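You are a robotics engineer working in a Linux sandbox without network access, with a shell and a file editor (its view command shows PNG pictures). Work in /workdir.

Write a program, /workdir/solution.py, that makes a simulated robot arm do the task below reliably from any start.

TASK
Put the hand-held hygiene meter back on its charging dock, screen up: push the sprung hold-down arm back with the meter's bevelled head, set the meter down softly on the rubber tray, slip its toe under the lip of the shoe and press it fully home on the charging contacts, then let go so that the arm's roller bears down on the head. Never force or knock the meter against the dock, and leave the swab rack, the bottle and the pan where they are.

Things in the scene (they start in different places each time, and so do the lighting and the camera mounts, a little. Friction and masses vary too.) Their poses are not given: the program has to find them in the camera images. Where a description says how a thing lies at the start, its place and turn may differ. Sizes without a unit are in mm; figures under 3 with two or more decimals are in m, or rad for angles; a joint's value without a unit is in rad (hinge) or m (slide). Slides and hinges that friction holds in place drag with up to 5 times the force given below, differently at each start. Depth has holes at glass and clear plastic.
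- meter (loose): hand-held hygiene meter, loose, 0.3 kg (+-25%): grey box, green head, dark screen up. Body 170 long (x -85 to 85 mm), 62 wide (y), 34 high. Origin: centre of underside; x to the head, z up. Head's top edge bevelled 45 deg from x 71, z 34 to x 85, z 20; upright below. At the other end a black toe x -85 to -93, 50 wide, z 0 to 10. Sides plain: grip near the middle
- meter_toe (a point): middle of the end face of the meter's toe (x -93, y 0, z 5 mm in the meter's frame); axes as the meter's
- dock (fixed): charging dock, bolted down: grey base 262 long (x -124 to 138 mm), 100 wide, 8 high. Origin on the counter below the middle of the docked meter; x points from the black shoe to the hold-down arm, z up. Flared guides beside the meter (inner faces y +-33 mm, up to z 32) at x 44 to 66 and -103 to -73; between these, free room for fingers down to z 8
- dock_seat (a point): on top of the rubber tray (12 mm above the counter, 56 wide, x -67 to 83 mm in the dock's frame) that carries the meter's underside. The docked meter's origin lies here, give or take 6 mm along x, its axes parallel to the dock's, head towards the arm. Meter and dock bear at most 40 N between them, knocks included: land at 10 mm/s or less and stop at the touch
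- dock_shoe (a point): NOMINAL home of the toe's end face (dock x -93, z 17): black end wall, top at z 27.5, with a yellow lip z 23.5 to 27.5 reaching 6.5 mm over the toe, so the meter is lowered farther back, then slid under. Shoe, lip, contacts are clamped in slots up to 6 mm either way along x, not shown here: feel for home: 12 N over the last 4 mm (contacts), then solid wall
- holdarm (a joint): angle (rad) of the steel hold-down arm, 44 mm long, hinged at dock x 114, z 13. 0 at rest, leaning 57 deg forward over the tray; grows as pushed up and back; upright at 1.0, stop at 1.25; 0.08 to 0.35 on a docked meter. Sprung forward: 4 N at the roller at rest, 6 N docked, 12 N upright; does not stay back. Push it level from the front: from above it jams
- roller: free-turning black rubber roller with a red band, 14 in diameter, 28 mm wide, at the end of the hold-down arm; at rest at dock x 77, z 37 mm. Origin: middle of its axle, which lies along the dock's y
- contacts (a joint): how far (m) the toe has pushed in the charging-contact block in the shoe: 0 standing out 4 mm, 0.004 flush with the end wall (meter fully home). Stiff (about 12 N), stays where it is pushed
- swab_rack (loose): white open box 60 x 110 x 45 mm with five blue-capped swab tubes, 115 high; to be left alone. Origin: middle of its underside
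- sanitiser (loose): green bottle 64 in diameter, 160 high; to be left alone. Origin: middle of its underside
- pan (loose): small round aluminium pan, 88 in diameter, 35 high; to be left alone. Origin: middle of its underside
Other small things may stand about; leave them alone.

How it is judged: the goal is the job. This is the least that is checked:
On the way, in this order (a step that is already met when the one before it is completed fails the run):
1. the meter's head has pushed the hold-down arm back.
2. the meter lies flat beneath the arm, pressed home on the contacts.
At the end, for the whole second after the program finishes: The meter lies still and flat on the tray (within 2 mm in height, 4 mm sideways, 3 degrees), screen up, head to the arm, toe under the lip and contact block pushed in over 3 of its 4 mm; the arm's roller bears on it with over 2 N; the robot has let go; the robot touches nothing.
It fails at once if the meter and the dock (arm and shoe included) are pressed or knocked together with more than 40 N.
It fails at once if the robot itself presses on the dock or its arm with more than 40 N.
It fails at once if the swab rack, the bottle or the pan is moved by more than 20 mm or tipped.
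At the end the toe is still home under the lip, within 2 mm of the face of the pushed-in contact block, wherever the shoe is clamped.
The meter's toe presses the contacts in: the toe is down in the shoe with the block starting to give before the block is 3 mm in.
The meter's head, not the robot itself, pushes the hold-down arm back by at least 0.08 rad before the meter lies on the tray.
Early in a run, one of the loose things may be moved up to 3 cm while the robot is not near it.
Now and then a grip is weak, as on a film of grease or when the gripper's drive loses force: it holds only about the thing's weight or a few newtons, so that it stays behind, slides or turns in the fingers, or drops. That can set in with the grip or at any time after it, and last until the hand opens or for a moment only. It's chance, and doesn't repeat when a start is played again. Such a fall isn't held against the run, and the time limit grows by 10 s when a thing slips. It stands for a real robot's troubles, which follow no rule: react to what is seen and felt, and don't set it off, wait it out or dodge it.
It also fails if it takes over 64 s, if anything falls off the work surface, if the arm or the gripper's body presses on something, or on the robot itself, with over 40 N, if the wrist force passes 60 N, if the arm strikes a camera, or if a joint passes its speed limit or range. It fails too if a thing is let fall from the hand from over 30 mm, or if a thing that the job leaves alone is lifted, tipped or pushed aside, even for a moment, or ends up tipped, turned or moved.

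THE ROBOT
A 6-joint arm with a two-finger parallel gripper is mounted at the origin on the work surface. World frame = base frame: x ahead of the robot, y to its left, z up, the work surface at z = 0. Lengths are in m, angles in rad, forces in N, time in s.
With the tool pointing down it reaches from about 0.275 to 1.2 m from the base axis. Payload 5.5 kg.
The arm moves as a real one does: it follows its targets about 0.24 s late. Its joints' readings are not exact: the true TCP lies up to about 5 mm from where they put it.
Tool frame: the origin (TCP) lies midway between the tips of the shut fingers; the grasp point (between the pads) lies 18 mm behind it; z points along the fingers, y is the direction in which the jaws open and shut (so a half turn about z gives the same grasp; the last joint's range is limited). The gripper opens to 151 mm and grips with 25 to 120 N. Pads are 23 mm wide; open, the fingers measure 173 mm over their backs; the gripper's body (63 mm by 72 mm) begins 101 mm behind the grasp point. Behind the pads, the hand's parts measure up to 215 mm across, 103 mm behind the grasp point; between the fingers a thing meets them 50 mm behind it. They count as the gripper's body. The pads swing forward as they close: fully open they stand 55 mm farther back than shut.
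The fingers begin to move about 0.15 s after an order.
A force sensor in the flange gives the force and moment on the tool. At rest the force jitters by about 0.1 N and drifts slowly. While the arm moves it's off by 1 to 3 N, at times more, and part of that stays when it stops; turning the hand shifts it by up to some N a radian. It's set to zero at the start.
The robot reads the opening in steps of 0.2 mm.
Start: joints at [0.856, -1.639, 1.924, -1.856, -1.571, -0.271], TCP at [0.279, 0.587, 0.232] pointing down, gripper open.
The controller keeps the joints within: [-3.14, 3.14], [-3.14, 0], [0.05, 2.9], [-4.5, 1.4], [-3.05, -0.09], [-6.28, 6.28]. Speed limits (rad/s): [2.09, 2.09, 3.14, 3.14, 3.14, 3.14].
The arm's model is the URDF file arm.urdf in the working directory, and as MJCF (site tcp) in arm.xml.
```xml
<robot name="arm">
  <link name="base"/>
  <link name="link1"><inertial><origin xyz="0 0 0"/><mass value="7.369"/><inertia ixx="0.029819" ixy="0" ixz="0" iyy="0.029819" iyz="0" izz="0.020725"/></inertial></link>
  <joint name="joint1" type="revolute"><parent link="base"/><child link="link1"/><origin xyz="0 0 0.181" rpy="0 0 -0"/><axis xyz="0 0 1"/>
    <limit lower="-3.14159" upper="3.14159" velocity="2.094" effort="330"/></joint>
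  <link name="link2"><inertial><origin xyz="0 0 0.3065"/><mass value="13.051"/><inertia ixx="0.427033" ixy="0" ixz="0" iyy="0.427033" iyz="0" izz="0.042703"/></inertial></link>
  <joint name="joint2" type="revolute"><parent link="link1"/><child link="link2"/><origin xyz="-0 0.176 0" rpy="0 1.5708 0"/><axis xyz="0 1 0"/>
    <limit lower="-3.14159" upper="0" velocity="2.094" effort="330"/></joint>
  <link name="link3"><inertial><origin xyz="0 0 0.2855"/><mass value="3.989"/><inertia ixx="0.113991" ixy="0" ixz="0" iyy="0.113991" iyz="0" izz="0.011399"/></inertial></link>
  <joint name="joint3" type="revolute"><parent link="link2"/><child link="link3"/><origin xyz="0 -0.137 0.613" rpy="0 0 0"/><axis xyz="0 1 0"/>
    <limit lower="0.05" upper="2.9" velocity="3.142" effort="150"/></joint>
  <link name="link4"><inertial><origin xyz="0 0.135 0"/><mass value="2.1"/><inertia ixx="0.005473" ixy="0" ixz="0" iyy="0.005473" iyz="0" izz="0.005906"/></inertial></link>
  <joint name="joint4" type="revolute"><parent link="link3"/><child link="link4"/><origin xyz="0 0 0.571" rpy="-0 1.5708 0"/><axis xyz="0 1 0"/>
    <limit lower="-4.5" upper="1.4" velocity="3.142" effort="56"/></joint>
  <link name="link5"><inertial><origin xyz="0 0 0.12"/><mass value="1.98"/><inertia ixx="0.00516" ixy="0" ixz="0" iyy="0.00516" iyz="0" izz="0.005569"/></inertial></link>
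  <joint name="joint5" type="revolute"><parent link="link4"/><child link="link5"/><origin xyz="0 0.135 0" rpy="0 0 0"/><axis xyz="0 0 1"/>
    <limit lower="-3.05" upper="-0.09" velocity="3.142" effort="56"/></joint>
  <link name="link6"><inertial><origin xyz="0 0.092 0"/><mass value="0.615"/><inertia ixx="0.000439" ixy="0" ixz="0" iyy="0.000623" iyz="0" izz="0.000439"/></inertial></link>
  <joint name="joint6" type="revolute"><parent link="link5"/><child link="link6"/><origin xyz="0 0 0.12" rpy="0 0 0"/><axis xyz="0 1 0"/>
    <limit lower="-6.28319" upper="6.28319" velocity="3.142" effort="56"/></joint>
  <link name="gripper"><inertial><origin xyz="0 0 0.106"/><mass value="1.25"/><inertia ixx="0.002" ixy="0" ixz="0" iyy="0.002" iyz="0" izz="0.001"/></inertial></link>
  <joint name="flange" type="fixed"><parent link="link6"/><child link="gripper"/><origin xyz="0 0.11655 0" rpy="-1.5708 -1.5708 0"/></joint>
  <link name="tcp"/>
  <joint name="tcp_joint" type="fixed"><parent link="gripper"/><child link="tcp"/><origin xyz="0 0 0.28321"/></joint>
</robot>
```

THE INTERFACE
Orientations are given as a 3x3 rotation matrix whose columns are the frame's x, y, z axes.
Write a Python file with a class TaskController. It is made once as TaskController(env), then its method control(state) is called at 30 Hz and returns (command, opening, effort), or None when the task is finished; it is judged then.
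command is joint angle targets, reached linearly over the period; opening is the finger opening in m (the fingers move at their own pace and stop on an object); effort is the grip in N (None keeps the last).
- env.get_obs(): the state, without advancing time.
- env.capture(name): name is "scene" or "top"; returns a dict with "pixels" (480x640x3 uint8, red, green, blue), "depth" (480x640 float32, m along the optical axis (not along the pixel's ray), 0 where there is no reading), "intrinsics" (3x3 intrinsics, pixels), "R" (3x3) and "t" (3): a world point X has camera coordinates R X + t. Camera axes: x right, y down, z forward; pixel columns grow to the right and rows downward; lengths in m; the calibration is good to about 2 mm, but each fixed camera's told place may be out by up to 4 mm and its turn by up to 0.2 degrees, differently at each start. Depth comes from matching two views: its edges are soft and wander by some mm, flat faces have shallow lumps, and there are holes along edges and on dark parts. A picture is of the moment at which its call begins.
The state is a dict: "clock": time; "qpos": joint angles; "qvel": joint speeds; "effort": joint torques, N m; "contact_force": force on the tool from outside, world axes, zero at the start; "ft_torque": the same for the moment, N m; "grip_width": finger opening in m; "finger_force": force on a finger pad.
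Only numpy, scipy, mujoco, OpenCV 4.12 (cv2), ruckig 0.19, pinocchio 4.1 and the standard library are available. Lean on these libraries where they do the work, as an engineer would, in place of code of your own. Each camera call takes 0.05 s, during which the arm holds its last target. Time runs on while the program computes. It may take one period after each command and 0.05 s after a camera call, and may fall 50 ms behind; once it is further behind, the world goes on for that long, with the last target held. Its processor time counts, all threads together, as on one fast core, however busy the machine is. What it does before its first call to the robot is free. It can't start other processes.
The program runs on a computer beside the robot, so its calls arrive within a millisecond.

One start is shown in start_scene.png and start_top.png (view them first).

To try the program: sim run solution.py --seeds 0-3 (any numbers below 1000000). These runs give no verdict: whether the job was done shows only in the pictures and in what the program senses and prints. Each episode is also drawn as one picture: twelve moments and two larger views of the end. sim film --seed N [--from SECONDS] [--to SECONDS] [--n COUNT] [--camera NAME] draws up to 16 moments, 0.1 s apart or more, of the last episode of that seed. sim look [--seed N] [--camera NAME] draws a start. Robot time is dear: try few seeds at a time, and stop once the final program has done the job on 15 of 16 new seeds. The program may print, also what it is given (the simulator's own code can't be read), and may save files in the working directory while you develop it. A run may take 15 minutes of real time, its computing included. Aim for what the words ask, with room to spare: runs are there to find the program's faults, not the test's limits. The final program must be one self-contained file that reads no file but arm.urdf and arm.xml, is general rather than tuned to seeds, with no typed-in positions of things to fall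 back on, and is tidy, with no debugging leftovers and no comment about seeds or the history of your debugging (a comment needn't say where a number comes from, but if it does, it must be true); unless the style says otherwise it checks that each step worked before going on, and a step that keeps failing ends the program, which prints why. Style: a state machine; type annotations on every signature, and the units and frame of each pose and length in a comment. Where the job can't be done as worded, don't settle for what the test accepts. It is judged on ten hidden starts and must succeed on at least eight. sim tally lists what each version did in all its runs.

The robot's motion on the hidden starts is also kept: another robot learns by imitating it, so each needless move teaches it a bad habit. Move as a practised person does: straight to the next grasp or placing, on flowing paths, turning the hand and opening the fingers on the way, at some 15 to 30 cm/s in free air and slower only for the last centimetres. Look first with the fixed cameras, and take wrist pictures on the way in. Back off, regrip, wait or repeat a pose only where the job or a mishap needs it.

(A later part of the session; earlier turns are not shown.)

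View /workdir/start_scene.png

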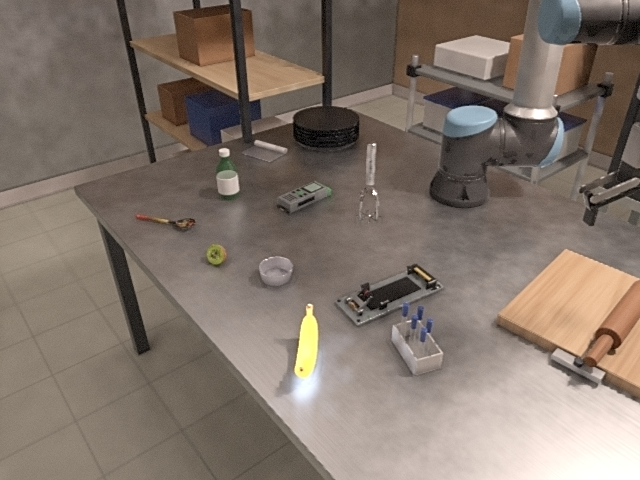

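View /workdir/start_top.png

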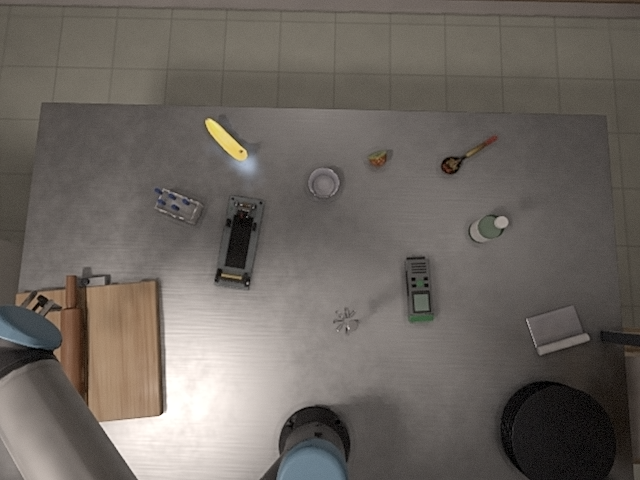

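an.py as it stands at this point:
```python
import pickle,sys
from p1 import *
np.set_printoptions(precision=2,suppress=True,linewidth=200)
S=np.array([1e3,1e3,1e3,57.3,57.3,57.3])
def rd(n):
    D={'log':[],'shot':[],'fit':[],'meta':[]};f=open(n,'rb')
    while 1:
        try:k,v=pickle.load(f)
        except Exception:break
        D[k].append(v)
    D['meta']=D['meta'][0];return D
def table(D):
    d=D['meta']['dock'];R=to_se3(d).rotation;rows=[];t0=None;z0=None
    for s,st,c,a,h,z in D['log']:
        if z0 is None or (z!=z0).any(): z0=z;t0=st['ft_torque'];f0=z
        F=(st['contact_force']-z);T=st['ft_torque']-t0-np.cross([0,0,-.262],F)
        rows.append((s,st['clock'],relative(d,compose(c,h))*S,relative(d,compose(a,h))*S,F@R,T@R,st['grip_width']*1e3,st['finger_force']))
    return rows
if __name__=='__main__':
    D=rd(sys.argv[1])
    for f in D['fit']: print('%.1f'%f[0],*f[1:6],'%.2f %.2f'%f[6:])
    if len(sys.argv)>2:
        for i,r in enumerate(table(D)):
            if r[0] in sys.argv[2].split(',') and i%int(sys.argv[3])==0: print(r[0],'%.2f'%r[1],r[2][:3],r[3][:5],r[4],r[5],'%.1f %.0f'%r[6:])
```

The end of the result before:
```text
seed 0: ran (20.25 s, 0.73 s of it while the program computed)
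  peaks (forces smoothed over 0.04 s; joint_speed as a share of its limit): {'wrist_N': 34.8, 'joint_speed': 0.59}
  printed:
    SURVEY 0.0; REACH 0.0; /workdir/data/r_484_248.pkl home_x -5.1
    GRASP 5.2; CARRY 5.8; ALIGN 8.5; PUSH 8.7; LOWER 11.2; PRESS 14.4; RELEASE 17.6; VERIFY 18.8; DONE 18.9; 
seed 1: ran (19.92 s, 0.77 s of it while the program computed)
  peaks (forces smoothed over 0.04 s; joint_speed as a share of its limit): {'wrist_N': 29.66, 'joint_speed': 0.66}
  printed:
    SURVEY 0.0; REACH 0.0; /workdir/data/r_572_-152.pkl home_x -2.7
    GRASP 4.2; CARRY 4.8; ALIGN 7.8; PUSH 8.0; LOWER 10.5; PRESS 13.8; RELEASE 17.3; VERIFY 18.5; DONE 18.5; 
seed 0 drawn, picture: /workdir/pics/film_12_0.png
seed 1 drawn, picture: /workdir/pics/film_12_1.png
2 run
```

```bash
cd /workdir; python3 an.py data/r_484_248.pkl PUSH,LOWER,PRESS,RELEASE 3; python3 an.py data/r_572_-152.pkl PUSH,LOWER,PRESS,RELEASE 3 > o.txt
```

```bash
cd /workdir; python3 an.py data/r_572_-152.pkl PUSH,LOWER,PRESS,RELEASE 3
```

View /workdir/pics/film_12_1.png

```text
4.2 REACH 1 (0, 1, 3) [ 318.28 -200.97    0.    111.59   -0.      0.  ] [ 322.64 -201.28    0.    111.64   -0.      0.  ] 0.19 0.97
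4.2 REACH 1 (0, 1, 3) [ 326.77 -216.97    0.    111.59   -0.      0.  ] [ 328.83 -216.55    0.    111.95   -0.      0.  ] 0.89 0.99
4.2 REACH 1 (0, 1, 3) [ 325.05 -217.77    0.    105.59   -0.      0.  ] [ 328.85 -216.55    0.    111.97   -0.      0.  ] 0.89 0.99
4.2 REACH 1 (0, 1, 3) [ 328.39 -216.      0.    117.59   -0.      0.  ] [ 328.84 -216.55    0.    111.95   -0.      0.  ] 0.89 0.99
4.2 REACH 1 (0, 1, 3) [ 323.25 -218.39    0.     99.59   -0.      0.  ] [ 328.82 -216.53    0.    111.94   -0.      0.  ] 0.89 0.99
8.7 ALIGN 1 (0, 1) [-29.98  -0.29  59.79   0.07   0.03  -0.02] [-31.32  -0.9   59.79   0.07   0.03  -0.02] 0.80 0.50
8.7 ALIGN 1 (0, 1) [-20.98  -0.28  59.79   0.07   0.03  -0.02] [-30.86  -0.91  59.79   0.07   0.03  -0.02] 0.77 0.56
8.7 ALIGN 1 (0, 1) [-38.98  -0.3   59.8    0.07   0.03  -0.02] [-32.04  -0.76  59.8    0.07   0.03  -0.02] 0.76 0.45
8.7 ALIGN 2 (0, 1, 4) [-31.32  -0.9   59.79   0.07   0.03  -0.02] [-30.31   1.1   59.79   0.07  -0.74  -0.02] 0.82 0.79
11.2 PUSH 1 (0, 1) [ 3.43 -0.32 32.    0.02  0.17 -0.03] [ 2.9  -1.84 32.    0.02  0.17 -0.03] 0.80 0.53
11.2 PUSH 1 (0, 1) [12.43 -0.32 31.98  0.02  0.17 -0.03] [ 2.86 -1.91 31.98  0.02  0.17 -0.03] 0.79 0.52
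11.2 PUSH 1 (0, 1) [-5.57 -0.33 32.03  0.02  0.17 -0.03] [ 1.82 -1.6  32.03  0.02  0.17 -0.03] 0.74 0.54
11.2 PUSH 2 (0, 1, 4) [ 2.9  -1.84 32.    0.02  0.17 -0.03] [ 3.84  0.06 32.    0.02 -0.67 -0.03] 0.85 0.75
14.4 LOWER 1 (0, 1) [ 4.11 -0.27 13.01  0.02  0.12 -0.05] [ 3.92 -1.72 13.01  0.02  0.12 -0.05] 0.79 0.56
14.4 LOWER 1 (0, 1) [13.11 -0.27 13.    0.02  0.12 -0.05] [ 3.92 -1.78 13.    0.02  0.12 -0.05] 0.79 0.57
14.4 LOWER 1 (0, 1) [-4.89 -0.27 13.03  0.02  0.12 -0.05] [ 2.78 -1.67 13.03  0.02  0.12 -0.05] 0.73 0.56
14.4 LOWER 2 (0, 1, 4) [ 3.92 -1.72 13.01  0.02  0.12 -0.05] [ 4.47  0.06 13.01  0.02 -0.41 -0.05] 0.85 0.80
18.9 VERIFY 1 (0, 1, 3) [-5.11  0.   12.    0.   -0.    0.  ] [-5.11 -0.71 12.   -0.51  0.    0.  ] 0.92 0.91
18.9 VERIFY 1 (0, 1, 3) [-5.11  0.   12.    0.   -0.    0.  ] [-4.62  1.02 12.    0.2  -0.    0.  ] 0.94 0.21
PUSH 8.72 [-30.32   1.39  59.96] [-30.31   1.1   59.79   0.07  -0.  ] [ 0.16 -0.04  0.25] [0.01 0.04 0.  ] 58.7 107
PUSH 8.92 [-29.57   1.25  57.22] [-30.52   1.2   59.74   0.01  -0.  ] [-0.08 -0.08  0.14] [ 0.02 -0.02 -0.01] 58.7 107
PUSH 9.02 [-27.61   0.88  49.99] [-30.3    1.19  59.22   0.01  -0.01] [-0.3  -0.15  0.8 ] [ 0.03 -0.05  0.  ] 58.7 107
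PUSH 9.12 [-25.52   0.48  42.28] [-29.57   1.15  56.68   0.    -0.01] [-0.54 -0.54  0.87] [ 0.15 -0.11 -0.  ] 58.7 107
PUSH 9.22 [-23.61   0.12  35.26] [-28.28   0.91  51.77   0.    -0.  ] [-0.53 -0.69  0.64] [ 0.18 -0.11  0.01] 58.7 107
PUSH 9.32 [-23.     0.    33.02] [-26.65   0.58  45.65   0.     0.01] [-0.31  0.37  0.26] [-0.07 -0.08  0.01] 58.7 107
PUSH 9.42 [-23.  -0.  33.] [-25.23   0.22  40.04  -0.     0.02] [-0.27 -0.26 -0.25] [ 0.05 -0.08  0.01] 58.7 107
PUSH 9.52 [-23.  -0.  33.] [-24.33  -0.01  36.41  -0.     0.04] [-0.16 -0.13 -0.55] [ 0.04 -0.07 -0.  ] 58.7 107
PUSH 9.62 [-21.91  -0.    33.  ] [-23.81  -0.11  34.51  -0.     0.04] [-0.02 -0.07  0.29] [ 0.01 -0.02  0.01] 58.7 107
PUSH 9.72 [-19.42   0.    33.  ] [-23.34  -0.15  33.57  -0.     0.03] [-0.66 -0.58  0.09] [ 0.14 -0.14 -0.  ] 58.7 107
PUSH 9.82 [-16.92  -0.    33.  ] [-22.26  -0.16  33.13   0.     0.03] [-0.28 -0.07  0.24] [ 0.02 -0.04 -0.01] 58.7 107
PUSH 9.92 [-14.42   0.    33.  ] [-20.52  -0.16  32.93   0.     0.03] [-0.65 -0.06  0.75] [ 0.01 -0.16  0.01] 58.7 107
PUSH 10.02 [-11.92   0.    33.  ] [-18.4   -0.16  32.84   0.     0.03] [-1.42 -0.45  0.18] [ 0.1  -0.34  0.02] 58.7 107
PUSH 10.12 [-9.42  0.   33.  ] [-16.09  -0.16  32.79   0.     0.03] [-0.1   0.54  0.16] [-0.12 -0.01  0.01] 58.7 107
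PUSH 10.22 [-6.92  0.   33.  ] [-14.58  -0.24  32.36   0.01   0.13] [-11.46   1.09   0.67] [0.18 1.16 0.15] 58.7 107
PUSH 10.32 [-4.42 -0.   33.  ] [-12.62  -0.29  32.08   0.02   0.17] [-10.79   0.99   1.16] [0.33 1.22 0.17] 58.7 107
PUSH 10.42 [-1.92  0.   33.  ] [-10.11  -0.28  32.09   0.02   0.17] [-10.93   1.52   1.5 ] [0.16 1.02 0.17] 58.7 107
PUSH 10.52 [ 0.58  0.   33.  ] [-7.59 -0.27 32.1   0.02  0.16] [-10.79   1.75   0.75] [0.09 0.99 0.16] 58.7 107
PUSH 10.62 [ 3.08  0.   33.  ] [-5.08 -0.27 32.11  0.02  0.16] [-10.4    1.35   1.25] [0.19 1.05 0.15] 58.7 107
PUSH 10.72 [ 5.24  0.   33.  ] [-2.58 -0.27 32.1   0.02  0.16] [-10.36   1.26   1.94] [0.2  1.04 0.15] 58.7 107
PUSH 10.82 [ 5.39  0.   33.  ] [-0.15 -0.27 32.1   0.02  0.16] [-10.51   1.04   1.02] [0.25 0.96 0.16] 58.7 107
PUSH 10.92 [ 5.39  0.   33.  ] [ 1.7  -0.29 32.08  0.02  0.16] [-9.68  1.78 -0.12] [0.11 1.08 0.16] 58.7 107
PUSH 11.02 [ 5.39  0.   33.  ] [ 2.73 -0.31 32.04  0.02  0.17] [-9.47  1.8  -1.08] [0.15 1.08 0.17] 58.7 107
PUSH 11.12 [ 5.39  0.   33.  ] [ 3.25 -0.32 32.02  0.02  0.17] [-9.95  1.41 -1.52] [0.26 0.95 0.18] 58.7 107
LOWER 11.32 [ 5.39  0.   32.4 ] [ 3.61 -0.33 32.    0.02  0.17] [-10.     1.36  -1.95] [0.29 0.94 0.18] 58.7 108
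LOWER 11.42 [ 5.39  0.   31.5 ] [ 3.68 -0.32 31.89  0.02  0.17] [-9.72  1.11 -1.79] [0.34 1.   0.18] 58.7 108
LOWER 11.52 [ 5.39  0.   30.6 ] [ 3.7  -0.33 31.46  0.02  0.17] [-9.53  1.72 -2.15] [0.2  1.   0.19] 58.7 108
LOWER 11.62 [ 5.39  0.   29.7 ] [ 3.7  -0.35 30.79  0.02  0.17] [-9.29  1.81 -2.71] [0.22 0.97 0.19] 58.7 108
LOWER 11.72 [ 5.39  0.   28.8 ] [ 3.68 -0.37 29.99  0.02  0.17] [-8.37  1.98 -3.14] [0.21 1.09 0.2 ] 58.7 108
LOWER 11.82 [ 5.39  0.   27.9 ] [ 3.67 -0.39 29.12  0.02  0.18] [-7.45  2.   -4.19] [0.22 1.22 0.2 ] 58.7 108
LOWER 11.92 [ 5.39  0.   27.  ] [ 3.66 -0.41 28.22  0.02  0.18] [-6.52  2.42 -4.41] [0.16 1.33 0.21] 58.7 108
LOWER 12.02 [ 5.39  0.02 26.1 ] [ 3.67 -0.42 27.32  0.02  0.18] [-6.37  2.19 -5.41] [0.24 1.26 0.22] 58.7 108
LOWER 12.12 [ 5.39  0.03 25.2 ] [ 3.68 -0.41 26.43  0.02  0.18] [-6.04  2.6  -5.14] [0.17 1.27 0.24] 58.7 108
LOWER 12.22 [ 5.39  0.06 24.3 ] [ 3.7  -0.4  25.54  0.02  0.18] [-6.7   2.45 -5.1 ] [0.17 1.06 0.25] 58.7 108
LOWER 12.32 [ 5.39  0.08 23.4 ] [ 3.71 -0.39 24.65  0.02  0.17] [-6.53  2.58 -5.09] [0.11 1.06 0.23] 58.7 108
LOWER 12.42 [ 5.39  0.11 22.5 ] [ 3.73 -0.38 23.76  0.02  0.17] [-7.14  1.97 -4.99] [0.12 0.86 0.18] 58.7 108
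LOWER 12.52 [ 5.39  0.11 21.6 ] [ 3.74 -0.38 22.86  0.02  0.17] [-5.98  2.28 -5.  ] [0.02 1.1  0.19] 58.7 108
LOWER 12.62 [ 5.39  0.12 20.7 ] [ 3.75 -0.36 21.97  0.02  0.17] [-5.97  2.08 -4.27] [0.05 1.06 0.19] 58.7 108
LOWER 12.72 [ 5.39  0.13 19.8 ] [ 3.78 -0.35 21.08  0.02  0.17] [-6.18  2.03 -4.83] [0.04 0.96 0.18] 58.7 108
LOWER 12.82 [ 5.39  0.13 18.9 ] [ 3.8  -0.34 20.19  0.02  0.16] [-5.81  1.94 -4.69] [0.   1.01 0.14] 58.7 108
LOWER 12.92 [ 5.39  0.13 18.  ] [ 3.81 -0.36 19.3   0.02  0.16] [-5.71  1.25 -4.38] [0.13 1.   0.15] 58.7 108
LOWER 13.02 [ 5.39  0.13 17.1 ] [ 3.83 -0.35 18.41  0.01  0.16] [-4.96  1.44 -4.11] [0.06 1.14 0.14] 58.7 108
LOWER 13.12 [ 5.39  0.13 16.2 ] [ 3.85 -0.35 17.52  0.01  0.16] [-5.44  1.48 -3.94] [0.04 0.99 0.15] 58.7 108
LOWER 13.22 [ 5.39  0.13 15.57] [ 3.87 -0.35 16.64  0.01  0.16] [-5.46  0.98 -3.8 ] [0.09 0.94 0.12] 58.7 108
LOWER 13.32 [ 5.39  0.13 15.07] [ 3.87 -0.35 15.79  0.01  0.16] [-5.16  0.48 -4.03] [0.22 1.   0.13] 58.7 108
LOWER 13.42 [ 5.39  0.13 14.57] [ 3.89 -0.35 15.08  0.01  0.15] [-6.05  0.97 -3.86] [0.09 0.75 0.13] 58.7 108
LOWER 13.52 [ 5.39  0.13 14.07] [ 3.9  -0.35 14.48  0.01  0.15] [-6.25  1.26 -3.55] [0.01 0.68 0.13] 58.7 108
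LOWER 13.62 [ 5.39  0.13 13.57] [ 3.91 -0.35 13.93  0.01  0.15] [-5.78  0.99 -3.9 ] [0.07 0.76 0.13] 58.7 108
LOWER 13.72 [ 5.39  0.13 13.07] [ 3.93 -0.35 13.41  0.01  0.15] [-5.69  0.57 -3.49] [0.08 0.76 0.11] 58.7 108
LOWER 13.82 [ 5.39  0.13 13.19] [ 4.04 -0.32 13.13  0.01  0.14] [-12.38  -3.29  13.92] [-0.99  1.93  0.09] 58.7 110
LOWER 13.92 [ 5.39  0.13 13.19] [ 4.08 -0.29 13.06  0.02  0.13] [-17.79  -6.07  23.47] [-1.59  2.32  0.05] 58.7 111
LOWER 14.02 [ 5.39  0.13 13.19] [ 4.1  -0.28 13.03  0.02  0.12] [-19.41  -7.13  27.62] [-1.87  2.62  0.02] 58.7 111
LOWER 14.12 [ 5.39  0.13 13.19] [ 4.11 -0.27 13.02  0.02  0.12] [-19.93  -7.93  29.32] [-1.91  2.81  0.01] 58.7 112
LOWER 14.22 [ 5.39  0.13 13.19] [ 4.11 -0.27 13.02  0.02  0.12] [-20.82  -8.07  30.06] [-2.    2.73 -0.01] 58.7 112
LOWER 14.32 [ 5.39  0.13 13.19] [ 4.11 -0.27 13.01  0.02  0.12] [-21.15  -7.92  30.48] [-2.08  2.71  0.  ] 58.7 112
PRESS 14.52 [ 5.06  0.13 13.19] [ 4.11 -0.27 13.01  0.02  0.12] [-21.37  -8.13  30.45] [-2.07  2.7  -0.01] 58.7 112
PRESS 14.62 [ 4.56  0.13 13.19] [ 4.09 -0.27 13.02  0.02  0.11] [-19.49  -7.88  28.97] [-2.01  2.65  0.02] 58.7 112
PRESS 14.72 [ 4.06  0.13 13.19] [ 4.04 -0.27 13.04  0.02  0.1 ] [-15.49  -7.3   24.36] [-1.78  2.21  0.06] 58.7 111
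PRESS 14.82 [ 3.56  0.13 13.19] [ 3.96 -0.27 13.06  0.02  0.07] [-10.32  -6.31  17.93] [-1.51  1.55  0.12] 58.7 110
PRESS 14.92 [ 3.06  0.13 13.19] [ 3.87 -0.27 13.09  0.01  0.04] [-3.98 -5.37 11.23] [-1.19  0.99  0.19] 58.7 110
PRESS 15.02 [ 2.56  0.13 13.19] [ 3.76 -0.26 13.12  0.    0.01] [ 0.05 -3.82  5.39] [-0.75  0.3   0.22] 58.7 109
PRESS 15.12 [ 2.06  0.13 13.19] [ 3.39 -0.17 13.13 -0.   -0.  ] [ 1.39 -3.1   4.31] [-0.63  0.26  0.18] 58.7 109
PRESS 15.22 [ 1.56  0.13 13.19] [ 2.93 -0.16 13.14 -0.   -0.  ] [ 1.58 -3.19  4.33] [-0.62  0.27  0.19] 58.7 109
PRESS 15.32 [ 1.06  0.13 13.19] [ 2.44 -0.17 13.14 -0.   -0.  ] [ 1.94 -3.4   4.47] [-0.57  0.34  0.18] 58.7 109
PRESS 15.42 [ 0.56  0.13 13.19] [ 1.95 -0.17 13.14 -0.   -0.  ] [ 1.21 -3.72  4.28] [-0.5   0.13  0.18] 58.7 109
PRESS 15.52 [ 0.06  0.13 13.19] [ 1.45 -0.17 13.14 -0.   -0.  ] [ 1.52 -3.9   4.22] [-0.48  0.21  0.19] 58.7 109
PRESS 15.62 [-0.44  0.13 13.19] [ 0.96 -0.17 13.14 -0.   -0.01] [ 2.52 -3.35  4.46] [-0.62  0.43  0.18] 58.7 109
PRESS 15.72 [-0.94  0.13 13.19] [ 0.47 -0.17 13.15 -0.   -0.01] [ 2.54 -2.75  4.18] [-0.76  0.43  0.19] 58.7 109
PRESS 15.82 [-1.44  0.13 13.19] [-0.03 -0.17 13.15 -0.   -0.01] [ 2.18 -3.11  4.2 ] [-0.69  0.33  0.18] 58.7 109
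PRESS 15.92 [-1.94  0.13 13.19] [-0.53 -0.17 13.15 -0.   -0.01] [ 2.01 -2.98  3.9 ] [-0.72  0.28  0.19] 58.7 109
PRESS 16.02 [-2.44  0.13 13.19] [-0.91 -0.17 13.19 -0.   -0.02] [ 4.5  -2.71  2.25] [-0.73 -0.09  0.19] 58.7 109
PRESS 16.12 [-2.94  0.13 13.19] [-1.07 -0.15 13.31 -0.01 -0.05] [ 7.96 -2.91  0.41] [-0.72 -0.53  0.21] 58.7 109
PRESS 16.22 [-3.44  0.13 13.19] [-1.24 -0.14 13.44 -0.01 -0.09] [ 9.79 -3.36 -0.31] [-0.68 -0.83  0.21] 58.7 109
PRESS 16.32 [-3.94  0.13 13.19] [-1.71 -0.14 13.45 -0.01 -0.09] [ 9.37 -3.32 -0.38] [-0.67 -0.93  0.21] 58.7 109
PRESS 16.42 [-4.44  0.13 13.19] [-2.2  -0.15 13.45 -0.02 -0.09] [ 9.83 -3.95 -0.39] [-0.51 -0.81  0.22] 58.7 109
PRESS 16.52 [-4.94  0.13 13.19] [-2.7  -0.15 13.45 -0.02 -0.09] [ 9.63 -3.2  -0.12] [-0.72 -0.87  0.21] 58.7 109
PRESS 16.62 [-5.44  0.13 13.19] [-3.2  -0.15 13.45 -0.02 -0.09] [ 9.93 -3.42 -0.29] [-0.66 -0.8   0.21] 58.7 109
PRESS 16.72 [-5.94  0.13 13.19] [-3.7  -0.15 13.45 -0.02 -0.09] [ 9.47 -2.9  -0.37] [-0.81 -0.9   0.22] 58.7 109
PRESS 16.82 [-6.44  0.13 13.19] [-4.19 -0.15 13.45 -0.02 -0.09] [10.03 -3.16 -0.81] [-0.75 -0.77  0.21] 58.7 109
PRESS 16.92 [-6.94  0.13 13.19] [-4.7  -0.15 13.45 -0.02 -0.09] [10.11 -3.54 -0.47] [-0.66 -0.76  0.21] 58.7 109
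PRESS 17.02 [-7.44  0.13 13.19] [-5.04 -0.14 13.52 -0.02 -0.11] [12.58 -3.81 -0.85] [-0.72 -1.06  0.25] 58.7 109
PRESS 17.12 [-7.94  0.13 13.19] [-5.16 -0.11 13.7  -0.02 -0.14] [15.36 -4.39 -0.76] [-0.79 -1.45  0.3 ] 58.7 109
PRESS 17.22 [-5.3   0.13 13.19] [-5.28 -0.09 13.88 -0.02 -0.18] [18.03 -5.11 -1.41] [-0.85 -1.86  0.34] 58.7 109
PRESS 17.32 [-5.3   0.13 13.19] [-5.2  -0.12 13.97 -0.03 -0.2 ] [16.56 -5.68 -0.69] [-0.83 -1.63  0.35] 58.7 109
PRESS 17.42 [-5.3   0.13 13.19] [-5.03 -0.15 13.73 -0.02 -0.14] [12.19 -5.29 -0.79] [-0.62 -1.12  0.3 ] 58.7 109
PRESS 17.52 [-5.3   0.13 13.19] [-4.91 -0.17 13.51 -0.02 -0.1 ] [ 9.32 -4.78  0.04] [-0.53 -0.75  0.25] 58.7 109
RELEASE 17.62 [-5.3   0.13 13.19] [-4.85 -0.18 13.39 -0.01 -0.07] [ 7.66 -4.68  0.51] [-0.51 -0.47  0.23] 58.7 109
RELEASE 17.72 [-5.3   0.13 13.19] [-4.81 -0.18 13.34 -0.01 -0.06] [ 5.94 -4.14  1.06] [-0.65 -0.53  0.23] 58.7 109
RELEASE 17.82 [-5.3   0.13 13.19] [-5.11 -0.14 13.15 -0.01 -0.02] [-1.49 -0.2   3.21] [ 0.11 -0.16  0.01] 65.0 0
RELEASE 17.92 [-5.3   0.13 13.23] [-5.32  0.1  13.17 -0.    0.  ] [-0.38 -0.11  3.25] [ 0.02 -0.09 -0.  ] 81.1 0
RELEASE 18.02 [-5.3   0.13 16.03] [-5.31  0.12 13.2  -0.    0.  ] [-0.54 -0.18  2.56] [ 0.05 -0.15  0.  ] 84.9 0
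RELEASE 18.12 [-5.3   0.13 26.9 ] [-5.39  0.06 13.72 -0.    0.01] [0.03 0.32 2.39] [-0.08 -0.   -0.  ] 84.9 0
RELEASE 18.22 [-5.3   0.13 45.13] [-5.48 -0.   16.96 -0.    0.03] [-0.48 -0.95  1.61] [ 0.24 -0.11  0.  ] 84.9 0
RELEASE 18.32 [-5.3   0.13 65.13] [-5.46  0.01 25.29 -0.    0.04] [-0.02 -0.4   1.86] [ 0.08 -0.01 -0.  ] 84.9 0
RELEASE 18.42 [-5.3   0.13 84.44] [-5.2   0.17 38.68 -0.    0.03] [-1.09 -0.05  2.78] [ 0.01 -0.28  0.01] 84.9 0
RELEASE 18.52 [-5.3   0.13 97.97] [-4.89  0.37 55.21 -0.    0.02] [-0.7  -0.26  2.68] [ 0.06 -0.19 -0.01] 84.9 0
RELEASE 18.62 [ -5.3    0.13 102.87] [-4.63  0.53 72.1   0.   -0.01] [-1.45  0.66  3.35] [-0.18 -0.36  0.01] 84.9 0
RELEASE 18.72 [ -5.3    0.13 103.19] [-4.57  0.58 85.79  0.   -0.03] [-0.6  -0.03  3.92] [-0.   -0.14  0.01] 84.9 0
```

```text
3.2 REACH 1 (0, 1, 3) [ 115.19  335.82    0.   -151.96    0.      0.  ] [ 113.03  334.45    0.   -152.21    0.      0.  ] 0.90 0.97
8.0 ALIGN 1 (0, 1) [-30.04   0.44  59.74  -0.07   0.02   0.03] [-28.55   3.41  59.74  -0.07   0.02   0.03] 0.87 0.54
8.0 ALIGN 1 (0, 1) [-21.04   0.43  59.74  -0.07   0.02   0.03] [-28.07   3.13  59.74  -0.07   0.02   0.03] 0.83 0.58
8.0 ALIGN 1 (0, 1) [-39.04   0.45  59.74  -0.07   0.02   0.03] [-28.72   3.55  59.74  -0.07   0.02   0.03] 0.90 0.50
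8.0 ALIGN 2 (0, 1, 4) [-28.72   3.55  59.74  -0.07   0.02   0.03] [-27.58   4.34  59.74  -0.07  -0.64   0.03] 0.83 0.58
10.5 PUSH 1 (0, 1) [ 6.21  0.4  32.19 -0.02  0.14  0.05] [ 5.64 -0.26 32.19 -0.02  0.14  0.05] 0.92 0.63
10.5 PUSH 1 (0, 1) [15.21  0.39 32.17 -0.02  0.14  0.05] [ 5.87 -0.54 32.17 -0.02  0.14  0.05] 0.89 0.69
10.5 PUSH 1 (0, 1) [-2.79  0.4  32.21 -0.02  0.14  0.05] [ 5.55 -0.28 32.21 -0.02  0.14  0.05] 0.94 0.58
10.5 PUSH 2 (0, 1, 4) [ 5.55 -0.28 32.21 -0.02  0.14  0.05] [ 5.83  0.21 32.21 -0.02  0.01  0.05] 0.85 0.63
13.8 LOWER 1 (0, 1) [ 6.72  0.13 12.53 -0.    0.12  0.05] [ 6.11 -0.71 12.53 -0.    0.12  0.05] 0.92 0.58
13.8 LOWER 1 (0, 1) [15.72  0.13 12.51 -0.    0.12  0.05] [ 6.19 -0.73 12.51 -0.    0.12  0.05] 0.90 0.62
13.8 LOWER 1 (0, 1) [-2.28  0.13 12.54 -0.    0.12  0.05] [ 6.01 -0.62 12.54 -0.    0.12  0.05] 0.93 0.53
13.8 LOWER 2 (0, 1, 4) [ 6.01 -0.62 12.54 -0.    0.12  0.05] [ 6.49 -0.26 12.54 -0.   -0.2   0.05] 0.89 0.58
18.5 VERIFY 1 (0, 1, 3) [-2.73  0.   12.    0.   -0.    0.  ] [-4.71 -0.35 12.   -0.48  0.    0.  ] 0.88 0.88
18.5 VERIFY 1 (0, 1, 3) [-2.73  0.   12.    0.   -0.    0.  ] [-2.73  0.   12.    0.   -0.    0.  ] 0.00 0.00
PUSH 7.95 [-27.54   3.9   59.96] [-27.58   4.34  59.74  -0.07   0.  ] [ 0.21 -0.1  -0.2 ] [0.03 0.05 0.  ] 58.7 107
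PUSH 8.15 [-27.08   3.5   57.22] [-27.68   4.18  59.74  -0.01   0.  ] [0.14 0.14 0.23] [-0.03  0.04  0.01] 58.7 107
PUSH 8.25 [-25.85   2.45  49.91] [-27.55   4.04  59.23  -0.    -0.  ] [-0.36  0.34  0.27] [-0.07 -0.08 -0.01] 58.7 107
PUSH 8.35 [-24.53   1.32  42.1 ] [-27.04   3.58  56.68  -0.    -0.01] [-0.88 -0.    0.43] [-0.01 -0.21  0.01] 58.7 107
PUSH 8.45 [-23.35   0.3   35.1 ] [-26.24   2.84  51.79   0.    -0.  ] [ 0.06  0.33 -0.37] [-0.09  0.01 -0.01] 58.7 107
PUSH 8.55 [-23.     0.    33.01] [-25.24   1.99  45.55  -0.     0.01] [-0.47  0.56  0.23] [-0.15 -0.12  0.  ] 58.7 107
PUSH 8.65 [-23.   0.  33.] [-24.39   1.28  39.94  -0.     0.02] [-0.61  0.2  -0.71] [-0.07 -0.17  0.01] 58.7 107
PUSH 8.75 [-23.   0.  33.] [-23.84   0.82  36.36  -0.     0.03] [-0.07  0.08 -0.34] [-0.03 -0.02 -0.  ] 58.7 107
PUSH 8.85 [-21.92   0.    33.  ] [-23.51   0.54  34.49  -0.     0.02] [-0.35  0.23 -0.05] [-0.07 -0.09  0.  ] 58.7 107
PUSH 8.95 [-19.43   0.    33.  ] [-23.14   0.39  33.57  -0.     0.02] [-0.83  0.31 -0.19] [-0.09 -0.18  0.01] 58.7 107
PUSH 9.05 [-16.93   0.    33.  ] [-22.1    0.32  33.14  -0.     0.02] [-0.5   0.06 -0.38] [-0.03 -0.1   0.01] 58.7 107
PUSH 9.15 [-14.43   0.    33.  ] [-20.4    0.27  32.94  -0.     0.02] [-0.5  -0.36  0.27] [ 0.09 -0.12  0.01] 58.7 107
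PUSH 9.25 [-11.93   0.    33.  ] [-18.3    0.25  32.85  -0.     0.02] [-0.2   0.21 -0.1 ] [-0.06 -0.04  0.01] 58.7 107
PUSH 9.35 [-9.43  0.   33.  ] [-16.05   0.23  32.8   -0.     0.02] [-6.13  0.16  0.86] [-0.03  0.56  0.02] 58.7 107
PUSH 9.45 [-6.93  0.   33.  ] [-14.58   0.36  32.38  -0.01   0.13] [-11.45  -1.12   0.71] [-0.17  1.12 -0.1 ] 58.7 107
PUSH 9.55 [-4.43  0.   33.  ] [-12.14   0.35  32.36  -0.02   0.13] [-10.37  -0.59   0.72] [-0.26  1.2  -0.1 ] 58.7 107
PUSH 9.65 [-1.93  0.   33.  ] [-9.64  0.34 32.36 -0.02  0.13] [-10.42  -1.26   0.79] [-0.08  1.08 -0.1 ] 58.7 107
PUSH 9.75 [ 0.57  0.   33.  ] [-7.14  0.33 32.36 -0.02  0.13] [-10.62  -0.78   1.36] [-0.22  0.99 -0.12] 58.7 107
PUSH 9.85 [ 3.07  0.   33.  ] [-4.64  0.32 32.37 -0.02  0.13] [-11.19  -1.     0.68] [-0.19  0.81 -0.11] 58.7 107
PUSH 9.95 [ 5.57  0.   33.  ] [-2.15  0.31 32.37 -0.02  0.13] [-11.17  -1.16  -0.13] [-0.18  0.81 -0.11] 58.7 107
PUSH 10.05 [ 7.65  0.   33.  ] [ 0.35  0.31 32.36 -0.02  0.13] [-10.02  -1.21   0.64] [-0.21  1.1  -0.12] 58.7 107
PUSH 10.15 [ 7.77  0.   33.  ] [ 2.75  0.33 32.33 -0.02  0.13] [-9.62 -1.85 -0.52] [-0.15  1.11 -0.16] 58.7 107
PUSH 10.25 [ 7.77  0.   33.  ] [ 4.52  0.36 32.27 -0.02  0.13] [-9.44 -2.36 -2.18] [-0.16  1.11 -0.2 ] 58.7 108
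PUSH 10.35 [ 7.77  0.   33.  ] [ 5.52  0.38 32.23 -0.02  0.14] [-9.74 -2.6  -2.37] [-0.18  1.04 -0.22] 58.7 108
PUSH 10.45 [ 7.77  0.   33.  ] [ 6.03  0.39 32.2  -0.02  0.14] [-9.12 -2.23 -2.48] [-0.32  1.22 -0.22] 58.7 108
LOWER 10.65 [ 7.77 -0.01 32.4 ] [ 6.39  0.4  32.18 -0.02  0.14] [-9.17 -2.35 -2.66] [-0.32  1.22 -0.24] 58.7 108
LOWER 10.75 [ 7.77 -0.04 31.5 ] [ 6.45  0.4  32.07 -0.02  0.14] [-8.87 -2.33 -2.94] [-0.3   1.29 -0.23] 58.7 108
LOWER 10.85 [ 7.77 -0.05 30.6 ] [ 6.47  0.4  31.64 -0.02  0.14] [-8.81 -2.14 -3.28] [-0.38  1.26 -0.24] 58.7 108
LOWER 10.95 [ 7.77 -0.07 29.7 ] [ 6.47  0.42 30.97 -0.02  0.14] [-8.17 -2.44 -4.02] [-0.35  1.35 -0.26] 58.7 108
LOWER 11.05 [ 7.77 -0.1  28.8 ] [ 6.46  0.43 30.15 -0.02  0.14] [-7.81 -2.45 -4.91] [-0.43  1.35 -0.27] 58.7 108
LOWER 11.15 [ 7.77 -0.13 27.9 ] [ 6.45  0.44 29.28 -0.02  0.15] [-7.39 -2.93 -6.22] [-0.32  1.36 -0.28] 58.7 108
LOWER 11.25 [ 7.77 -0.17 27.  ] [ 6.44  0.43 28.38 -0.02  0.15] [-7.31 -3.14 -5.97] [-0.31  1.29 -0.28] 58.7 108
LOWER 11.35 [ 7.77 -0.23 26.1 ] [ 6.45  0.41 27.49 -0.02  0.14] [-6.8  -3.1  -6.37] [-0.28  1.36 -0.28] 58.7 108
LOWER 11.45 [ 7.77 -0.29 25.2 ] [ 6.46  0.38 26.6  -0.02  0.14] [-6.87 -3.2  -5.91] [-0.18  1.29 -0.26] 58.7 108
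LOWER 11.55 [ 7.77 -0.35 24.3 ] [ 6.48  0.36 25.7  -0.02  0.14] [-6.53 -2.81 -5.47] [-0.21  1.31 -0.24] 58.7 108
LOWER 11.65 [ 7.77 -0.39 23.4 ] [ 6.49  0.33 24.8  -0.02  0.14] [-6.75 -2.68 -5.83] [-0.14  1.21 -0.21] 58.7 108
LOWER 11.75 [ 7.77 -0.42 22.5 ] [ 6.51  0.31 23.9  -0.02  0.14] [-6.46 -1.99 -5.86] [-0.21  1.22 -0.19] 58.7 108
LOWER 11.85 [ 7.77 -0.44 21.6 ] [ 6.52  0.29 22.99 -0.02  0.14] [-7.06 -2.36 -5.3 ] [-0.03  1.01 -0.16] 58.7 108
LOWER 11.95 [ 7.77 -0.44 20.7 ] [ 6.53  0.28 22.09 -0.02  0.14] [-6.9  -2.13 -5.39] [-0.02  1.02 -0.15] 58.7 108
LOWER 12.05 [ 7.77 -0.45 19.8 ] [ 6.54  0.27 21.2  -0.02  0.13] [-6.68 -2.08 -5.3 ] [ 0.03  1.03 -0.14] 58.7 108
LOWER 12.15 [ 7.77 -0.45 18.9 ] [ 6.55  0.26 20.3  -0.01  0.13] [-6.46 -1.64 -5.5 ] [-0.04  1.03 -0.12] 58.7 108
LOWER 12.25 [ 7.77 -0.45 18.  ] [ 6.57  0.26 19.4  -0.01  0.13] [-6.07 -1.24 -5.06] [-0.11  1.09 -0.12] 58.7 108
LOWER 12.35 [ 7.77 -0.45 17.1 ] [ 6.58  0.26 18.51 -0.01  0.13] [-6.2  -1.79 -4.9 ] [ 0.06  1.02 -0.11] 58.7 108
LOWER 12.45 [ 7.77 -0.45 16.2 ] [ 6.59  0.26 17.62 -0.01  0.13] [-6.33 -1.4  -4.33] [-0.01  0.95 -0.1 ] 58.7 108
LOWER 12.55 [ 7.77 -0.45 15.43] [ 6.61  0.26 16.73 -0.01  0.13] [-6.07 -1.04 -4.15] [-0.09  0.96 -0.1 ] 58.7 108
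LOWER 12.65 [ 7.77 -0.45 14.93] [ 6.62  0.26 15.85 -0.01  0.13] [-5.99 -0.4  -3.88] [-0.23  0.96 -0.1 ] 58.7 108
LOWER 12.75 [ 7.77 -0.45 14.43] [ 6.63  0.26 15.1  -0.01  0.12] [-6.61 -0.65 -4.18] [-0.14  0.76 -0.1 ] 58.7 108
LOWER 12.85 [ 7.77 -0.45 13.93] [ 6.63  0.26 14.46 -0.01  0.12] [-5.63 -0.38 -4.13] [-0.2   0.98 -0.1 ] 58.7 108
LOWER 12.95 [ 7.77 -0.45 13.43] [ 6.65  0.26 13.9  -0.01  0.12] [-5.97 -0.33 -3.81] [-0.2   0.87 -0.09] 58.7 108
LOWER 13.05 [ 7.77 -0.45 12.93] [ 6.65  0.26 13.37 -0.01  0.12] [-6.12 -0.72 -4.05] [-0.09  0.8  -0.08] 58.7 108
LOWER 13.15 [ 7.77 -0.45 12.43] [ 6.66  0.26 12.86 -0.01  0.12] [-6.13 -0.78 -4.26] [-0.06  0.79 -0.08] 58.7 108
LOWER 13.25 [ 7.77 -0.45 12.65] [ 6.68  0.19 12.61 -0.01  0.12] [-12.78   5.3   13.95] [ 1.21  1.63 -0.04] 58.7 110
LOWER 13.35 [ 7.77 -0.45 12.65] [ 6.7   0.15 12.55 -0.01  0.12] [-15.6    8.3   21.26] [ 1.74  2.07 -0.04] 58.7 111
LOWER 13.45 [ 7.77 -0.45 12.65] [ 6.71  0.14 12.53 -0.01  0.12] [-16.92   8.66  23.43] [ 2.08  2.13 -0.04] 58.7 111
LOWER 13.55 [ 7.77 -0.45 12.65] [ 6.71  0.13 12.53 -0.01  0.12] [-17.24   9.43  24.46] [ 2.06  2.22 -0.04] 58.7 111
LOWER 13.65 [ 7.77 -0.45 12.65] [ 6.71  0.13 12.52 -0.01  0.12] [-17.31   9.74  25.16] [ 2.08  2.29 -0.05] 58.7 111
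LOWER 13.75 [ 7.77 -0.45 12.65] [ 6.72  0.13 12.53 -0.01  0.12] [-17.71   9.76  25.36] [ 2.1   2.2  -0.05] 58.7 111
PRESS 13.95 [ 7.43 -0.45 12.65] [ 6.71  0.13 12.52 -0.01  0.12] [-17.76   9.75  25.51] [ 2.14  2.22 -0.05] 58.7 111
PRESS 14.05 [ 6.93 -0.45 12.65] [ 6.69  0.13 12.53 -0.    0.11] [-16.04   9.73  24.04] [ 2.02  2.15 -0.06] 58.7 111
PRESS 14.15 [ 6.43 -0.45 12.65] [ 6.64  0.13 12.54 -0.    0.09] [-12.48   8.8   20.7 ] [ 1.92  1.72 -0.09] 58.7 111
PRESS 14.25 [ 5.93 -0.45 12.65] [ 6.56  0.13 12.56 -0.    0.06] [-7.58  8.15 16.56] [ 1.63  1.12 -0.14] 58.7 111
PRESS 14.35 [ 5.43 -0.45 12.65] [ 6.48  0.14 12.57  0.    0.02] [-2.03  6.89 11.45] [ 1.45  0.47 -0.18] 58.7 110
PRESS 14.45 [ 4.93 -0.45 12.65] [ 6.35  0.12 12.6   0.01 -0.02] [1.32 5.51 6.78] [ 0.94 -0.16 -0.17] 58.7 109
PRESS 14.55 [ 4.43 -0.45 12.65] [ 5.92 -0.03 12.62  0.01 -0.02] [2.29 4.26 5.1 ] [ 0.69 -0.05 -0.01] 58.7 109
PRESS 14.65 [ 3.93 -0.45 12.65] [ 5.43 -0.08 12.62  0.01 -0.02] [2.41 3.46 5.01] [ 0.71 -0.01  0.06] 58.7 109
PRESS 14.75 [ 3.43 -0.45 12.65] [ 4.93 -0.11 12.63  0.01 -0.02] [2.74 3.24 4.63] [0.72 0.07 0.09] 58.7 109
PRESS 14.85 [ 2.93 -0.45 12.65] [ 4.43 -0.11 12.63  0.01 -0.02] [2.52 3.86 4.98] [0.54 0.01 0.09] 58.7 109
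PRESS 14.95 [ 2.43 -0.45 12.65] [ 3.93 -0.11 12.63  0.01 -0.02] [2.54 3.69 4.67] [0.57 0.01 0.1 ] 58.7 109
PRESS 15.05 [ 1.93 -0.45 12.65] [ 3.44 -0.12 12.63  0.01 -0.02] [2.34 4.02 4.53] [ 0.49 -0.05  0.1 ] 58.7 109
PRESS 15.15 [ 1.43 -0.45 12.65] [ 2.94 -0.12 12.63  0.01 -0.02] [2.18 3.06 4.46] [ 0.74 -0.09  0.11] 58.7 109
PRESS 15.25 [ 0.93 -0.45 12.65] [ 2.45 -0.12 12.64  0.01 -0.02] [2.71 3.54 4.09] [0.62 0.03 0.12] 58.7 109
PRESS 15.35 [ 0.43 -0.45 12.65] [ 1.95 -0.12 12.63  0.01 -0.02] [2.87 3.26 4.63] [0.69 0.08 0.12] 58.7 109
PRESS 15.45 [-0.07 -0.45 12.65] [ 1.45 -0.12 12.64  0.01 -0.02] [2.72 2.87 4.52] [0.79 0.02 0.12] 58.7 109
PRESS 15.55 [-0.57 -0.45 12.65] [ 0.95 -0.12 12.64  0.01 -0.02] [2.71 3.16 4.28] [0.72 0.   0.12] 58.7 109
PRESS 15.65 [-1.07 -0.45 12.65] [ 0.45 -0.12 12.64  0.01 -0.02] [2.63 3.18 4.03] [ 0.71 -0.02  0.13] 58.7 109
PRESS 15.75 [-1.57 -0.45 12.65] [-0.04 -0.13 12.64  0.01 -0.02] [2.37 3.77 4.07] [ 0.56 -0.1   0.12] 58.7 109
PRESS 15.85 [-2.07 -0.45 12.65] [-0.27 -0.12 12.69  0.02 -0.05] [8.29 3.28 0.84] [ 0.46 -0.68  0.15] 58.7 109
PRESS 15.95 [-2.57 -0.45 12.65] [-0.46 -0.12 12.76  0.02 -0.09] [10.22  3.17 -0.62] [ 0.5  -1.11  0.17] 58.7 109
PRESS 16.05 [-3.07 -0.45 12.65] [-0.94 -0.11 12.76  0.02 -0.09] [10.25  3.39 -0.33] [ 0.47 -1.1   0.16] 58.7 109
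PRESS 16.15 [-3.57 -0.45 12.65] [-1.43 -0.11 12.77  0.02 -0.09] [10.62  3.09 -0.22] [ 0.54 -1.01  0.16] 58.7 109
PRESS 16.25 [-4.07 -0.45 12.65] [-1.93 -0.11 12.76  0.03 -0.09] [10.21  3.23 -0.2 ] [ 0.53 -1.11  0.15] 58.7 109
PRESS 16.35 [-4.57 -0.45 12.65] [-2.42 -0.11 12.76  0.02 -0.09] [10.22  3.15 -0.17] [ 0.56 -1.12  0.15] 58.7 109
PRESS 16.45 [-5.07 -0.45 12.65] [-2.92 -0.11 12.77  0.02 -0.09] [10.66  3.11 -0.06] [ 0.57 -1.    0.15] 58.7 109
PRESS 16.55 [-5.57 -0.45 12.65] [-3.42 -0.11 12.77  0.02 -0.09] [10.2   3.82 -0.05] [ 0.4  -1.13  0.15] 58.7 109
PRESS 16.65 [-6.07 -0.45 12.65] [-3.92 -0.11 12.77  0.02 -0.09] [10.66  3.58  0.35] [ 0.47 -1.01  0.13] 58.7 109
PRESS 16.75 [-6.57 -0.45 12.65] [-4.31 -0.11 12.81  0.03 -0.1 ] [12.71  4.21  0.48] [ 0.46 -1.48  0.18] 58.7 109
PRESS 16.85 [-7.07 -0.45 12.65] [-4.44 -0.12 12.93  0.03 -0.15] [16.85  4.75 -0.64] [ 0.52 -1.96  0.19] 58.7 109
PRESS 16.95 [-4.49 -0.45 12.65] [-4.51 -0.13 13.06  0.04 -0.18] [18.42  4.99 -0.8 ] [ 0.66 -2.37  0.18] 58.7 109
PRESS 17.05 [-4.49 -0.45 12.65] [-4.33 -0.06 12.97  0.04 -0.15] [14.05  4.71  0.1 ] [ 0.6  -1.58  0.17] 58.7 109
PRESS 17.15 [-4.49 -0.45 12.65] [-4.21 -0.05 12.81  0.03 -0.1 ] [10.45  4.24  0.81] [ 0.56 -0.98  0.19] 58.7 109
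PRESS 17.25 [-4.49 -0.45 12.65] [-4.14 -0.05 12.72  0.03 -0.07] [7.79 4.21 2.22] [ 0.62 -0.67  0.18] 58.7 109
RELEASE 17.35 [-4.49 -0.45 12.65] [-4.11 -0.04 12.69  0.02 -0.06] [6.3  4.33 2.72] [ 0.63 -0.52  0.19] 58.7 109
RELEASE 17.45 [-4.49 -0.45 12.65] [-4.13 -0.02 12.64  0.02 -0.05] [ 5.46  2.06 -4.29] [ 0.01 -0.75  0.26] 60.5 56
RELEASE 17.55 [-4.49 -0.45 12.65] [-4.52 -0.37 12.6   0.    0.  ] [-0.41  0.22  2.86] [-0.07 -0.11 -0.01] 75.7 0
RELEASE 17.65 [-4.49 -0.45 13.85] [-4.5  -0.45 12.65  0.   -0.  ] [-0.43  0.23  2.58] [-0.07 -0.12  0.  ] 84.9 0
RELEASE 17.75 [-4.49 -0.45 21.75] [-4.53 -0.41 12.86 -0.    0.  ] [-0.04  0.09  2.66] [-0.03 -0.02  0.  ] 84.9 0
RELEASE 17.85 [-4.49 -0.45 38.06] [-4.61 -0.31 14.86 -0.    0.01] [0.47 0.31 1.85] [-0.1   0.11  0.  ] 84.9 0
RELEASE 17.95 [-4.49 -0.45 57.93] [-4.66 -0.26 21.34 -0.    0.03] [-0.51  0.35  0.58] [-0.1  -0.15  0.01] 84.9 0
RELEASE 18.05 [-4.49 -0.45 77.78] [-4.53 -0.42 33.23 -0.    0.03] [0.25 0.18 1.3 ] [-0.06  0.04  0.01] 84.9 0
RELEASE 18.15 [-4.49 -0.45 93.9 ] [-4.32 -0.7  48.97 -0.    0.02] [0.03 0.13 1.74] [-0.05 -0.01  0.  ] 84.9 0
RELEASE 18.25 [ -4.49  -0.45 101.55] [-4.11 -0.96 66.14  0.    0.  ] [ 0.52 -0.07  3.15] [-0.02  0.11 -0.  ] 84.9 0
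RELEASE 18.35 [ -4.49  -0.45 102.65] [-4.   -1.09 81.27  0.   -0.02] [0.23 0.33 3.49] [-0.11  0.04 -0.  ] 84.9 0
RELEASE 18.45 [ -4.49  -0.45 102.65] [-4.05 -1.02 91.57  0.   -0.03] [-1.13  0.53  3.1 ] [-0.15 -0.32  0.01] 84.9 0
```

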